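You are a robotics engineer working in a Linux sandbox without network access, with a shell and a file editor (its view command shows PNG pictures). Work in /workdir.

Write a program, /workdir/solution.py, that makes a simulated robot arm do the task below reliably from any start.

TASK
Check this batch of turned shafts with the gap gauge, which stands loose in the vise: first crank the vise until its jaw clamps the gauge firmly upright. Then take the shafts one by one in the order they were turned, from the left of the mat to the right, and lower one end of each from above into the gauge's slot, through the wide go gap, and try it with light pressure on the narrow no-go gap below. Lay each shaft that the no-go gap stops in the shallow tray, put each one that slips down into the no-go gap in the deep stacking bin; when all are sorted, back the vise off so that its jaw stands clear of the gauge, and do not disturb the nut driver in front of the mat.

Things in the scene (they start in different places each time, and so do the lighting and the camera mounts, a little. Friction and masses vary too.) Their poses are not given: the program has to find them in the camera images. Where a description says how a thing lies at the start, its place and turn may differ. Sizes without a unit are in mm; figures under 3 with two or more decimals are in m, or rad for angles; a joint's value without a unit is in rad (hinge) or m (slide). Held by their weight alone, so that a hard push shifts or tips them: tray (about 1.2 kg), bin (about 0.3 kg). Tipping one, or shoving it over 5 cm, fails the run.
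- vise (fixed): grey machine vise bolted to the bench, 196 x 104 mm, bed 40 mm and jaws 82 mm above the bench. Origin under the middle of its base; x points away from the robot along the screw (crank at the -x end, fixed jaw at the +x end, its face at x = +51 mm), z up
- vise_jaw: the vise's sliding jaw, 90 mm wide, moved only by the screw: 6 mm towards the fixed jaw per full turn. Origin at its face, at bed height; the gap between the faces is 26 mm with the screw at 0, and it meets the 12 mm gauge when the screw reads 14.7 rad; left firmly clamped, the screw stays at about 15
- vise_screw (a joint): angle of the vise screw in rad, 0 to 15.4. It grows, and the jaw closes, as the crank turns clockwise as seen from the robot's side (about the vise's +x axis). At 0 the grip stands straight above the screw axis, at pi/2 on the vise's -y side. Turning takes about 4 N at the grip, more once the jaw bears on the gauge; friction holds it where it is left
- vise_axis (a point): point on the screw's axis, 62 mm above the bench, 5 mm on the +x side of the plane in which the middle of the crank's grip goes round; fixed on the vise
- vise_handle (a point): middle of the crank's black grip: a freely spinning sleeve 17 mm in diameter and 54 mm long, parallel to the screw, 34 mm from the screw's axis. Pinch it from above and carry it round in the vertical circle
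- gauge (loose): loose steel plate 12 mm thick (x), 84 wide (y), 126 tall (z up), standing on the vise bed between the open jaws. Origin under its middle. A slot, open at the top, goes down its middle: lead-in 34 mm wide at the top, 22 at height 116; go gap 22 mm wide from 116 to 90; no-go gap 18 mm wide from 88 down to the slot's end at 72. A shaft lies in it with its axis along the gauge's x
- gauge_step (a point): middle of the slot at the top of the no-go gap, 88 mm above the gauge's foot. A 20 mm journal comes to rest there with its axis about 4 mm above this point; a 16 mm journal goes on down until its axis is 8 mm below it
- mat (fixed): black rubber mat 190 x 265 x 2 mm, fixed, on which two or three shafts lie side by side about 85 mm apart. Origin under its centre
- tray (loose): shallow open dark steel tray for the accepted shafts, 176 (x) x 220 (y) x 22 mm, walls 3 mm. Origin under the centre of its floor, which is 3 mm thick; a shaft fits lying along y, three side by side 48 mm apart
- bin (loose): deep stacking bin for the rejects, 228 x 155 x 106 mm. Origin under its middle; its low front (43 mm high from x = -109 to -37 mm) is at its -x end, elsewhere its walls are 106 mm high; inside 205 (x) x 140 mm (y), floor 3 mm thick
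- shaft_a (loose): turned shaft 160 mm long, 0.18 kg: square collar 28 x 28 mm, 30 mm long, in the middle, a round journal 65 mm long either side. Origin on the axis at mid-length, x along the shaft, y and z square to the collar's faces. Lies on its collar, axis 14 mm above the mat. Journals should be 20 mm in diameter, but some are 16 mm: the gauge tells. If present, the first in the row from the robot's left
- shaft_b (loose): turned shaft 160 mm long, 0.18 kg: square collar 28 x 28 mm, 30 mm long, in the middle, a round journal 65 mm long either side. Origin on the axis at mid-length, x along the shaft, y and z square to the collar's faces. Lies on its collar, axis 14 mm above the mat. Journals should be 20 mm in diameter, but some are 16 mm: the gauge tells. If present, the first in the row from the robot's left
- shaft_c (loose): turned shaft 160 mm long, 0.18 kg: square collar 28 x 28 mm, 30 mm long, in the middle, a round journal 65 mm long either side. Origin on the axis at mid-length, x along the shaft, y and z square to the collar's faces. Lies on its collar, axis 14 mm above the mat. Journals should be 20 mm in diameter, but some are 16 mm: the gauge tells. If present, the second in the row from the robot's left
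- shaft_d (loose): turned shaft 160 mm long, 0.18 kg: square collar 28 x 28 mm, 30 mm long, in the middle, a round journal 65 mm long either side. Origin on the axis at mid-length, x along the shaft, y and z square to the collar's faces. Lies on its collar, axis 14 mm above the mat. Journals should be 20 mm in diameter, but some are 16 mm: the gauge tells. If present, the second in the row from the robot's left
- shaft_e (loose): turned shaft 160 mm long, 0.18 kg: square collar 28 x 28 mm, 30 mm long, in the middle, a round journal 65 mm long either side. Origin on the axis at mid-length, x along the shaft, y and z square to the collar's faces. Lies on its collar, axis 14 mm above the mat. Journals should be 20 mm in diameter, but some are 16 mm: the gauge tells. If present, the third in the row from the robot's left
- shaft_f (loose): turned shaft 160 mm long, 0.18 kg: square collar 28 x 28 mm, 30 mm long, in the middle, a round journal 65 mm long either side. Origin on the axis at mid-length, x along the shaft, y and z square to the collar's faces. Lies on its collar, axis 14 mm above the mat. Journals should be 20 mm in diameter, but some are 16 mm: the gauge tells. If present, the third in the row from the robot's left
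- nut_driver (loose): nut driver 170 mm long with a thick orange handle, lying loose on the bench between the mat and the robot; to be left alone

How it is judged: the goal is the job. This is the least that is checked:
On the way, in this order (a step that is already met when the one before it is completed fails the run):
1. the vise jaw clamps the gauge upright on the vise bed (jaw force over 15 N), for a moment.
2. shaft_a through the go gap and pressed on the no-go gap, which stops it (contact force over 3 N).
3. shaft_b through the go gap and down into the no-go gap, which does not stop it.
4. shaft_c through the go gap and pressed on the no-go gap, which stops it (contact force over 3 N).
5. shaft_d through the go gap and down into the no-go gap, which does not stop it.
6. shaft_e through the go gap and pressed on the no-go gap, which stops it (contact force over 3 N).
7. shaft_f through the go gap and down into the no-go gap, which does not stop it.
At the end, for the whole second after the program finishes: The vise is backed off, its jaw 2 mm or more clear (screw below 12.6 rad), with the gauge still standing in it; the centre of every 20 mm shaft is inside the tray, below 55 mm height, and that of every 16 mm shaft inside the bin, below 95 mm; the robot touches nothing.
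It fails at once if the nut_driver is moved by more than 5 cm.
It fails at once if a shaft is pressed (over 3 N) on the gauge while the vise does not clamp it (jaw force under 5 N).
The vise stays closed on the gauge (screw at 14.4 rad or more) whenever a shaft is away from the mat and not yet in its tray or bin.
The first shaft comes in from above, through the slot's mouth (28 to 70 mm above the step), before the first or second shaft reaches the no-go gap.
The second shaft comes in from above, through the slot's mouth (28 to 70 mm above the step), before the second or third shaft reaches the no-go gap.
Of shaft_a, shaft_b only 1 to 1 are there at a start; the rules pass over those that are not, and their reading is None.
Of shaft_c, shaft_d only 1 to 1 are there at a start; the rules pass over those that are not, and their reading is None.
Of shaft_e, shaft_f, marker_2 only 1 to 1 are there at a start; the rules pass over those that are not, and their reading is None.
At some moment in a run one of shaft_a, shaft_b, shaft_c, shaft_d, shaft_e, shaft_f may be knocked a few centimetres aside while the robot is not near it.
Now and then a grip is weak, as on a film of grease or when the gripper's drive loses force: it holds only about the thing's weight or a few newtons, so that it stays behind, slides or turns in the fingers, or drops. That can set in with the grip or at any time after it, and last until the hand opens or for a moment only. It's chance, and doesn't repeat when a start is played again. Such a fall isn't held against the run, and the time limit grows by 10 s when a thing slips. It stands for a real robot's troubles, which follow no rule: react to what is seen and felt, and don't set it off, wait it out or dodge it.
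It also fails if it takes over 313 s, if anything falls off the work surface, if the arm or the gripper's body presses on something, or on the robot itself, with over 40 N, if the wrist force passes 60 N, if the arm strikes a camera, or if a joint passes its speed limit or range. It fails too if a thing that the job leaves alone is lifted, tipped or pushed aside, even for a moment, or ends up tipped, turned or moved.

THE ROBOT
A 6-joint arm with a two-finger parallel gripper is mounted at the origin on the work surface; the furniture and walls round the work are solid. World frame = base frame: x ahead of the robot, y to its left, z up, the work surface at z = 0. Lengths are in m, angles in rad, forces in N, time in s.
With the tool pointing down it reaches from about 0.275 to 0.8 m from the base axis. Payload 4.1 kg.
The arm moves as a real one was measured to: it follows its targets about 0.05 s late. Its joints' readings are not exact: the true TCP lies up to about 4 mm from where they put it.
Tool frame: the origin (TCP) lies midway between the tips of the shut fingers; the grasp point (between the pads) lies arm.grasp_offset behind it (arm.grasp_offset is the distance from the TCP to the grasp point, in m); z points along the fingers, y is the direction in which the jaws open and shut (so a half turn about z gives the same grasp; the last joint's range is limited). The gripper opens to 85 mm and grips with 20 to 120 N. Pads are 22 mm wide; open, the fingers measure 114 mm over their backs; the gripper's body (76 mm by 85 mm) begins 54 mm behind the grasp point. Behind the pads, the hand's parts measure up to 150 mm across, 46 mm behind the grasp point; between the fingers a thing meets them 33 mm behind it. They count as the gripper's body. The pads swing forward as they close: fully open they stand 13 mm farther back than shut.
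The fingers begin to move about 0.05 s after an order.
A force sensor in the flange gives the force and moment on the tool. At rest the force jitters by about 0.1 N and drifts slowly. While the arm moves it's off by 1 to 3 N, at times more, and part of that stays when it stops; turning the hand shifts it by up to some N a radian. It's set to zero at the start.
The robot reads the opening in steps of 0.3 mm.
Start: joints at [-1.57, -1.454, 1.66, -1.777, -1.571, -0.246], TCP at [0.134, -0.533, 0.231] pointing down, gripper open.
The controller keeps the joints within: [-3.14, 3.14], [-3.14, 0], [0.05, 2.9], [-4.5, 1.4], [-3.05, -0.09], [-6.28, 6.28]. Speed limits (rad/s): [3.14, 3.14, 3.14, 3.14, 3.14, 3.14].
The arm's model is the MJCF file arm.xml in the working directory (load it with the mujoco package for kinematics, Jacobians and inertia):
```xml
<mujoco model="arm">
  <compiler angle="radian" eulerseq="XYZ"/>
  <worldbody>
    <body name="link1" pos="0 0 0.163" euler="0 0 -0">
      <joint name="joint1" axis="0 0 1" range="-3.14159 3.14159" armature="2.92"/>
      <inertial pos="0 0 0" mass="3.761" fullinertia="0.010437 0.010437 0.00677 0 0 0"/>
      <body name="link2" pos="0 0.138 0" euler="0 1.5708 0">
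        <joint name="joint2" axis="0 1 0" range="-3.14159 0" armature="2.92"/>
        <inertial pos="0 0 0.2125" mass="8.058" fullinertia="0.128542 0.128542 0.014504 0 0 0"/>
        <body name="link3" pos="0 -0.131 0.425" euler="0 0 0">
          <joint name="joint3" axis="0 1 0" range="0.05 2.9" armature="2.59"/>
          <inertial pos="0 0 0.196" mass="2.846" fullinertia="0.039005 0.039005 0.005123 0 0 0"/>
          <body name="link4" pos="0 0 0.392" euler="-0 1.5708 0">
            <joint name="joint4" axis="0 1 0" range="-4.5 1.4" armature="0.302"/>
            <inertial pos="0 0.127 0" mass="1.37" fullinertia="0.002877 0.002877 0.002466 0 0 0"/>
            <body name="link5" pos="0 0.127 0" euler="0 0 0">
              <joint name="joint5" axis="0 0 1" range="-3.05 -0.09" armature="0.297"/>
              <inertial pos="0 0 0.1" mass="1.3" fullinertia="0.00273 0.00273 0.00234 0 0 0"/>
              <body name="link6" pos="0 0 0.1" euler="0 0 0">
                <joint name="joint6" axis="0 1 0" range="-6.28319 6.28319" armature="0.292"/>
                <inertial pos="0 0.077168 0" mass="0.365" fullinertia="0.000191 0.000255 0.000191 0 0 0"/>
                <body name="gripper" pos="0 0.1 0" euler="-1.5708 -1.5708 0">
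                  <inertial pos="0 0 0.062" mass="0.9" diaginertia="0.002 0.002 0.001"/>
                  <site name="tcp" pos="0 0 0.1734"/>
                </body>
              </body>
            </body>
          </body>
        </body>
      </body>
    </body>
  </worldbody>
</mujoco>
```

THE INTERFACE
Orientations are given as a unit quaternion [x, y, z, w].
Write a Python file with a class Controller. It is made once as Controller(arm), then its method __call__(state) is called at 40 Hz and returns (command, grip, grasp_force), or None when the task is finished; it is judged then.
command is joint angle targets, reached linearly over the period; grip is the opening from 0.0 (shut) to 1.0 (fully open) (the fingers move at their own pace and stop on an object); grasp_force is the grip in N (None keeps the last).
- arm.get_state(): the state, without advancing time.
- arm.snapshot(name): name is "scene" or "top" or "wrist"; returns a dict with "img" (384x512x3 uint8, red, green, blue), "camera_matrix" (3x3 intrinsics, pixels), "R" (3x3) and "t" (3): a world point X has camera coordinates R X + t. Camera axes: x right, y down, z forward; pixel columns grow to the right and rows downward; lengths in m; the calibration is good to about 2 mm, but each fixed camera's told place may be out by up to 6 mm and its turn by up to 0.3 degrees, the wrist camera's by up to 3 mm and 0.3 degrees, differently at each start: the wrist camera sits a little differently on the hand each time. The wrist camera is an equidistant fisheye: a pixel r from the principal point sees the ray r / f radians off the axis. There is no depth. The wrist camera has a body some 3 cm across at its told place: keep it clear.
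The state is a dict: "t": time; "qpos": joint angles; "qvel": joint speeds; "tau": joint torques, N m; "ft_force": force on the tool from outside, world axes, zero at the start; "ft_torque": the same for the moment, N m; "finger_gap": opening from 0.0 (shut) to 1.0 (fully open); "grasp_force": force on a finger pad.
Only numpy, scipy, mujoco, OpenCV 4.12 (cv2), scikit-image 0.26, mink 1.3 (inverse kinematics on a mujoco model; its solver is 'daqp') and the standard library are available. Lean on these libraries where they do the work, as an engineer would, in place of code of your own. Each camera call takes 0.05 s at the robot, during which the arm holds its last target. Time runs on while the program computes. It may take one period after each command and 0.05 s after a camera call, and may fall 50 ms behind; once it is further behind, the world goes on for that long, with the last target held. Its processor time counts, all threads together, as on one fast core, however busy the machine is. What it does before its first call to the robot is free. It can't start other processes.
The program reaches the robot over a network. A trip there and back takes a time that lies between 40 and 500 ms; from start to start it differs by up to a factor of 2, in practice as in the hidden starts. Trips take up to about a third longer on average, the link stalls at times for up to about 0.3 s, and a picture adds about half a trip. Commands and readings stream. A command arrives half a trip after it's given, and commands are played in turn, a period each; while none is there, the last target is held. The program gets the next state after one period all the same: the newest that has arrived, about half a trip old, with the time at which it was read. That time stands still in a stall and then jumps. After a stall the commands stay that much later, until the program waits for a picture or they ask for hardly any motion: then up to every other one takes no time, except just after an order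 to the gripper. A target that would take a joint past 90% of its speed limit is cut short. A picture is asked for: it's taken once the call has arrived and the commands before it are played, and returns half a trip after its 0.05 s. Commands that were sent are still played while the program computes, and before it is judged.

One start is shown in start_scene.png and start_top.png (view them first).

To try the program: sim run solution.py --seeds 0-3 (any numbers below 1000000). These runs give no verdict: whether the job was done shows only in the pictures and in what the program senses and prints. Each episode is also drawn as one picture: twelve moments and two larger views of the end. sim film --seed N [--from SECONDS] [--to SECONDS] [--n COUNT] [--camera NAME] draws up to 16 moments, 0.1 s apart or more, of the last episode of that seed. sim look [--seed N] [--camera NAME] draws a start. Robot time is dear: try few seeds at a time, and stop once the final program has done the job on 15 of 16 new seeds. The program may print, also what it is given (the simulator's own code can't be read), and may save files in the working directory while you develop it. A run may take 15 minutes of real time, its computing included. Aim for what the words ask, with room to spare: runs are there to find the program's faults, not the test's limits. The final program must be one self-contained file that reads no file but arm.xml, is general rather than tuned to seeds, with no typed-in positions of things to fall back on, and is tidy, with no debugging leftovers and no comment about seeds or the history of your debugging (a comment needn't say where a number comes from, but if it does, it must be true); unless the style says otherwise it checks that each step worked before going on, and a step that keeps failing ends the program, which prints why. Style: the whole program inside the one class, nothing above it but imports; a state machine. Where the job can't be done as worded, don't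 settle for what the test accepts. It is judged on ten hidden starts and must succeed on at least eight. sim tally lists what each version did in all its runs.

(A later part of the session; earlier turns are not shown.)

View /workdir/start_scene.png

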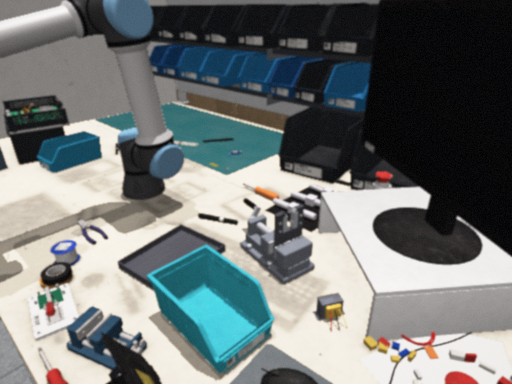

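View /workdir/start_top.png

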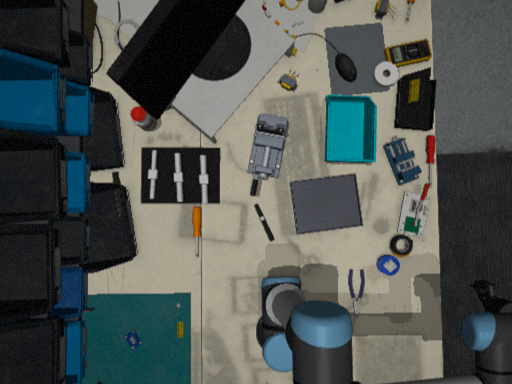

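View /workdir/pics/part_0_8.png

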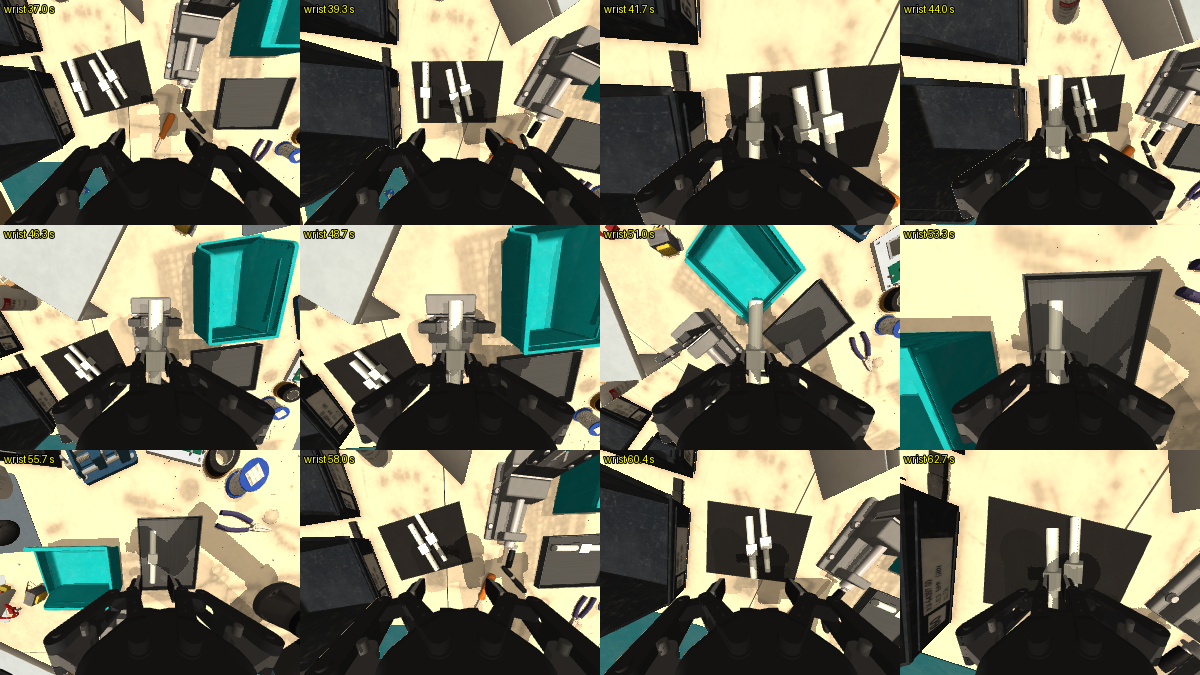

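```bash
cd /workdir; cat > dev/wrap.txt <<'E'


import pickle, os
Base = Controller
class Controller(Base):
    def __init__(s, arm):
        Base.__init__(s, arm); s.nv=0; s.log=[]; s.tag=''; s.zero=np.zeros(3); np.set_printoptions(precision=4,suppress=True,linewidth=200)
        n=0
        while os.path.exists('/workdir/dev/runs/%s_%d.pkl'%(NAME,n)): n+=1
        s.f=open('/workdir/dev/runs/%s_%d.pkl'%(NAME,n),'wb'); print('LOG %s_%d'%(NAME,n))
    def put(s,k,x): pickle.dump((k,x),s.f); s.f.flush()
    def note(s,*a):
        t='%6.1f [%d] '%(s.now['t'],s.nv-1)+' '.join(str(round(float(x),4) if isinstance(x,(float,np.floating)) else x) for x in a)
        s.put('notes',t)
        if VERBOSE: print(t)
    def say(s,text):
        s.put('notes','%6.1f [%d] == %s'%(s.now['t'],s.nv-1,text)); Base.say(s,text)
    def look(s,camera='wrist'):
        v=yield from Base.look(s,camera); s.nv+=1
        s.put('views',dict({k:v[k] for k in ('img','R','t','camera_matrix','fisheye','tcp','tool')},time=s.now['t'],gap=s.gap(),tag=s.tag))
        s.put('attrs',{k:v for k,v in s.__dict__.items() if isinstance(v,(np.ndarray,float,int))}); return v
    def __call__(s,st):
        try: r=Base.__call__(s,st)
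        except Exception:
            import traceback; print(traceback.format_exc()); r=None
        s.log.append((s.tag or getattr(s,'state',''),st['t'],*s.tcp,*s.goal,*(st['ft_force']-s.zero),*st['ft_torque'],st['finger_gap']*85,st['grasp_force']))
        if r is None or len(s.log)>=10: s.put('log',s.log); s.log=[]
        return r
VERBOSE=True
E
python - <<'E'
s=open('dev/off.py').read()
a=s.index('def load');b=s.index('def draw')
s=s[:a]+'''def raw(n):
    d=dict(views=[],log=[],notes=[],attrs=[]);f=open('dev/runs/%s.pkl'%n,'rb')
    while 1:
        try: r=pickle.load(f)
        except Exception: break
        if isinstance(r,dict): r['attrs']=[r['attrs']];return r
        d[r[0]].append(r[1])
    d['log']=sum(d['log'],[]);return d
def load(n):
    d=raw(n);c=make();c.__dict__.update(d['attrs'][-1]);return c,[c.prepare(v) for v in d['views']],d
def sheet(c,V,idx,cols=4,sc=1,f='dev/m.png'):
    ims=[]
    for i in idx:
        im=draw(c,V[i],sc=sc);cv2.putText(im,'%d %s %.1f'%(i,V[i].get('tag'),V[i]['time']),(5,im.shape[0]-10),0,.6,(0,255,255),2);ims.append(im)
    grid(ims,cols,f)
'''+s[b:]
open('dev/off.py','w').write(s)
s=open('dev/e3.txt').read()
s=s.replace("; self.note(np.array(F))","").replace("if f[0]>.6]","if f[0]>.75 and np.hypot(*(f[1:3]-self.mat[:2]))<.14]").replace("-0.008),.03,8)","-0.008),.02,8)\n            if b: return")
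open('dev/e3.txt','w').write(s)
E
dev/mk.sh e3 dev/e3.txt; sim run dev/run_e3.py --seeds 20;sim run dev/run_e3.py --seeds 5
```

```text
seed 20: stopped at 0.00 s: the program stopped with an error, or used up its computing time (0.0 s)
  peaks (forces smoothed over 0.04 s; joint_speed as a share of its limit): {'wrist_N': 0.0, 'joint_speed': 0.0}
  printed:
    Traceback (most recent call last):
      File "/workdir/dev/run_e3.py", line 552
        def watch(self,tag):
    IndentationError: unexpected indent
1 run
seed 5: stopped at 0.00 s: the program stopped with an error, or used up its computing time (0.0 s)
  peaks (forces smoothed over 0.04 s; joint_speed as a share of its limit): {'wrist_N': 0.0, 'joint_speed': 0.0}
  printed:
    Traceback (most recent call last):
      File "/workdir/dev/run_e3.py", line 552
        def watch(self,tag):
    IndentationError: unexpected indent
1 run
```

```bash
cd /workdir; sed -i '/^VERBOSE=True/d' dev/wrap.txt; cat > dev/mk.sh <<'E'
#!/bin/bash
cd /workdir; (cat solution.py dev/wrap.txt; [ -n "$2" ] && cat $2; echo "NAME='$1'; VERBOSE=${V:-1}") > dev/run_$1.py; python -m py_compile dev/run_$1.py
E
dev/mk.sh e3 dev/e3.txt && sim run dev/run_e3.py --seeds 20 && sim run dev/run_e3.py --seeds 5
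```

```text
seed 20: ran (109.8 s, 5.33 s of it while the program computed)
  peaks (forces smoothed over 0.04 s; joint_speed as a share of its limit): {'wrist_N': 29.26, 'joint_speed': 0.38}
  printed:
    LOG e3_0
       0.2 [0] layout (np.float32(1.0120457), array([ 0.6716, -0.2223,  0.    , -0.0524]))
       0.2 [0] layout (np.float32(0.99467295), array([0.521, 0.309, 0.   , 0.   ]))
       0.2 [0] layout (np.float32(0.73362625), array([ 0.438 , -0.2496,  0.    ,  0.0524]))
       0.2 [0] layout (np.float32(0.58857286), array([ 0.6309, -0.0243,  0.    ,  0.2094]))
       7.0 [3] camera [ 0.0004 -0.0002  0.0001] 0.8276 0.9384
       7.0 [3] vise [ 0.6336 -0.0234  0.0024  0.2099] 0.6931
       7.0 [3] screw 4.2877 4.8878 1.0 0.9111
      33.6 [3] crank 15.0201 29.1357 [0.0633 0.0613 0.0569] [-0.0024  0.0009  0.0024] 0.0148
      38.5 [6] screw 14.9751 15.6107 1.0 0.9
      38.5 [6] gauge -0.0014 -0.0 0.8864
      45.3 [11] shaft [ 0.5135  0.395   0.0178 -0.0894 -0.      0.01  ] 0.93
      47.5 [12] shaft [ 0.5143  0.3949  0.0183 -0.089  -0.      0.0102] 0.935
      50.4 [12] False 0.026 [-0.412  -0.4025  4.3353]
      54.0 [15] gauge -0.0018 -0.0008 0.5455
      58.4 [15] pressed True 0.1316 [ 0.2585 -1.5396  2.3957]
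      63.6 [17] placed True [ 0.4881 -0.2471  0.0112] [-1.5066  1.1171 13.7922]
      68.6 [21] shaft [ 0.5165  0.3146  0.0194 -0.0963 -0.      0.0083] 0.98
      70.8 [22] shaft [ 0.5163  0.3144  0.0188 -0.0962 -0.      0.0082] 0.98
      73.7 [22] False 0.0257 [-1.9095 -1.3623  5.8763]
      77.1 [25] gauge -0.0018 -0.0007 0.5455
      83.7 [25] pressed True 0.1204 [ 0.5118 -0.0048  2.7833]
      92.0 [31] shaft [ 0.53    0.2363  0.0188 -0.0343 -0.      0.0102] 1.0
      94.2 [32] shaft [ 0.5294  0.2359  0.0181 -0.032  -0.      0.0102] 0.97
      97.1 [32] False 0.026 [-1.2698 -0.6678  6.1895]
seed 20 drawn, picture: /workdir/pics/film_9_20.png
1 run
seed 5: ran (90.83 s, 7.03 s of it while the program computed)
  peaks (forces smoothed over 0.04 s; joint_speed as a share of its limit): {'wrist_N': 33.31, 'joint_speed': 0.29}
  printed:
    LOG e3_1
       0.2 [0] layout (np.float32(1.2500463), array([ 0.6545, -0.1962,  0.    ,  0.0524]))
       0.2 [0] layout (np.float32(0.9968798), array([0.525 , 0.3258, 0.    , 0.0524]))
       0.2 [0] layout (np.float32(0.9956911), array([ 0.4078, -0.2115,  0.    , -0.0524]))
       0.2 [0] layout (np.float32(0.75733566), array([ 0.6233, -0.0039,  0.    , -0.1047]))
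       7.2 [3] camera [-0.0015 -0.0006 -0.0028] 0.8879 0.9861
       7.2 [3] vise [ 0.6239 -0.0068  0.0027 -0.0829] 0.8861
       7.2 [3] screw 6.0459 6.0575 1.0 0.8556
      23.8 [3] crank 14.9898 32.443 [-1.8017 -0.2813 -0.4915] [-0.0018  0.001   0.0007] 0.0151
      28.5 [6] screw 14.92 15.3352 1.0 0.9667
      28.5 [6] gauge 0.0003 -0.0005 0.8409
      35.2 [11] shaft [ 0.5125  0.4074  0.0192  0.135  -0.      0.0079] 0.97
      37.9 [12] shaft [ 0.5122  0.4075  0.0187  0.1349 -0.      0.0081] 0.94
      40.9 [12] False 0.0257 [-0.7585 -1.0268  5.1033]
      44.5 [15] gauge 0.0001 0.0006 0.7727
      51.3 [15] pressed True 0.1199 [ 0.7399 -0.1821  3.2193]
      56.6 [17] placed False [ 0.6544 -0.1961  0.0302] [-0.1051 -0.1757  0.1153]
      61.6 [21] shaft [0.532  0.3271 0.0216 0.0737 0.     0.01  ] 0.97
      64.5 [22] shaft [0.5317 0.327  0.0204 0.0743 0.     0.0101] 0.95
      67.5 [22] False 0.0257 [-2.0017 -1.2195  5.6105]
      70.8 [25] gauge 0.0001 0.0007 0.7955
      74.9 [25] pressed True 0.1333 [-0.2724  0.0511  2.6595]
seed 5 drawn, picture: /workdir/pics/film_10_5.png
1 run
```

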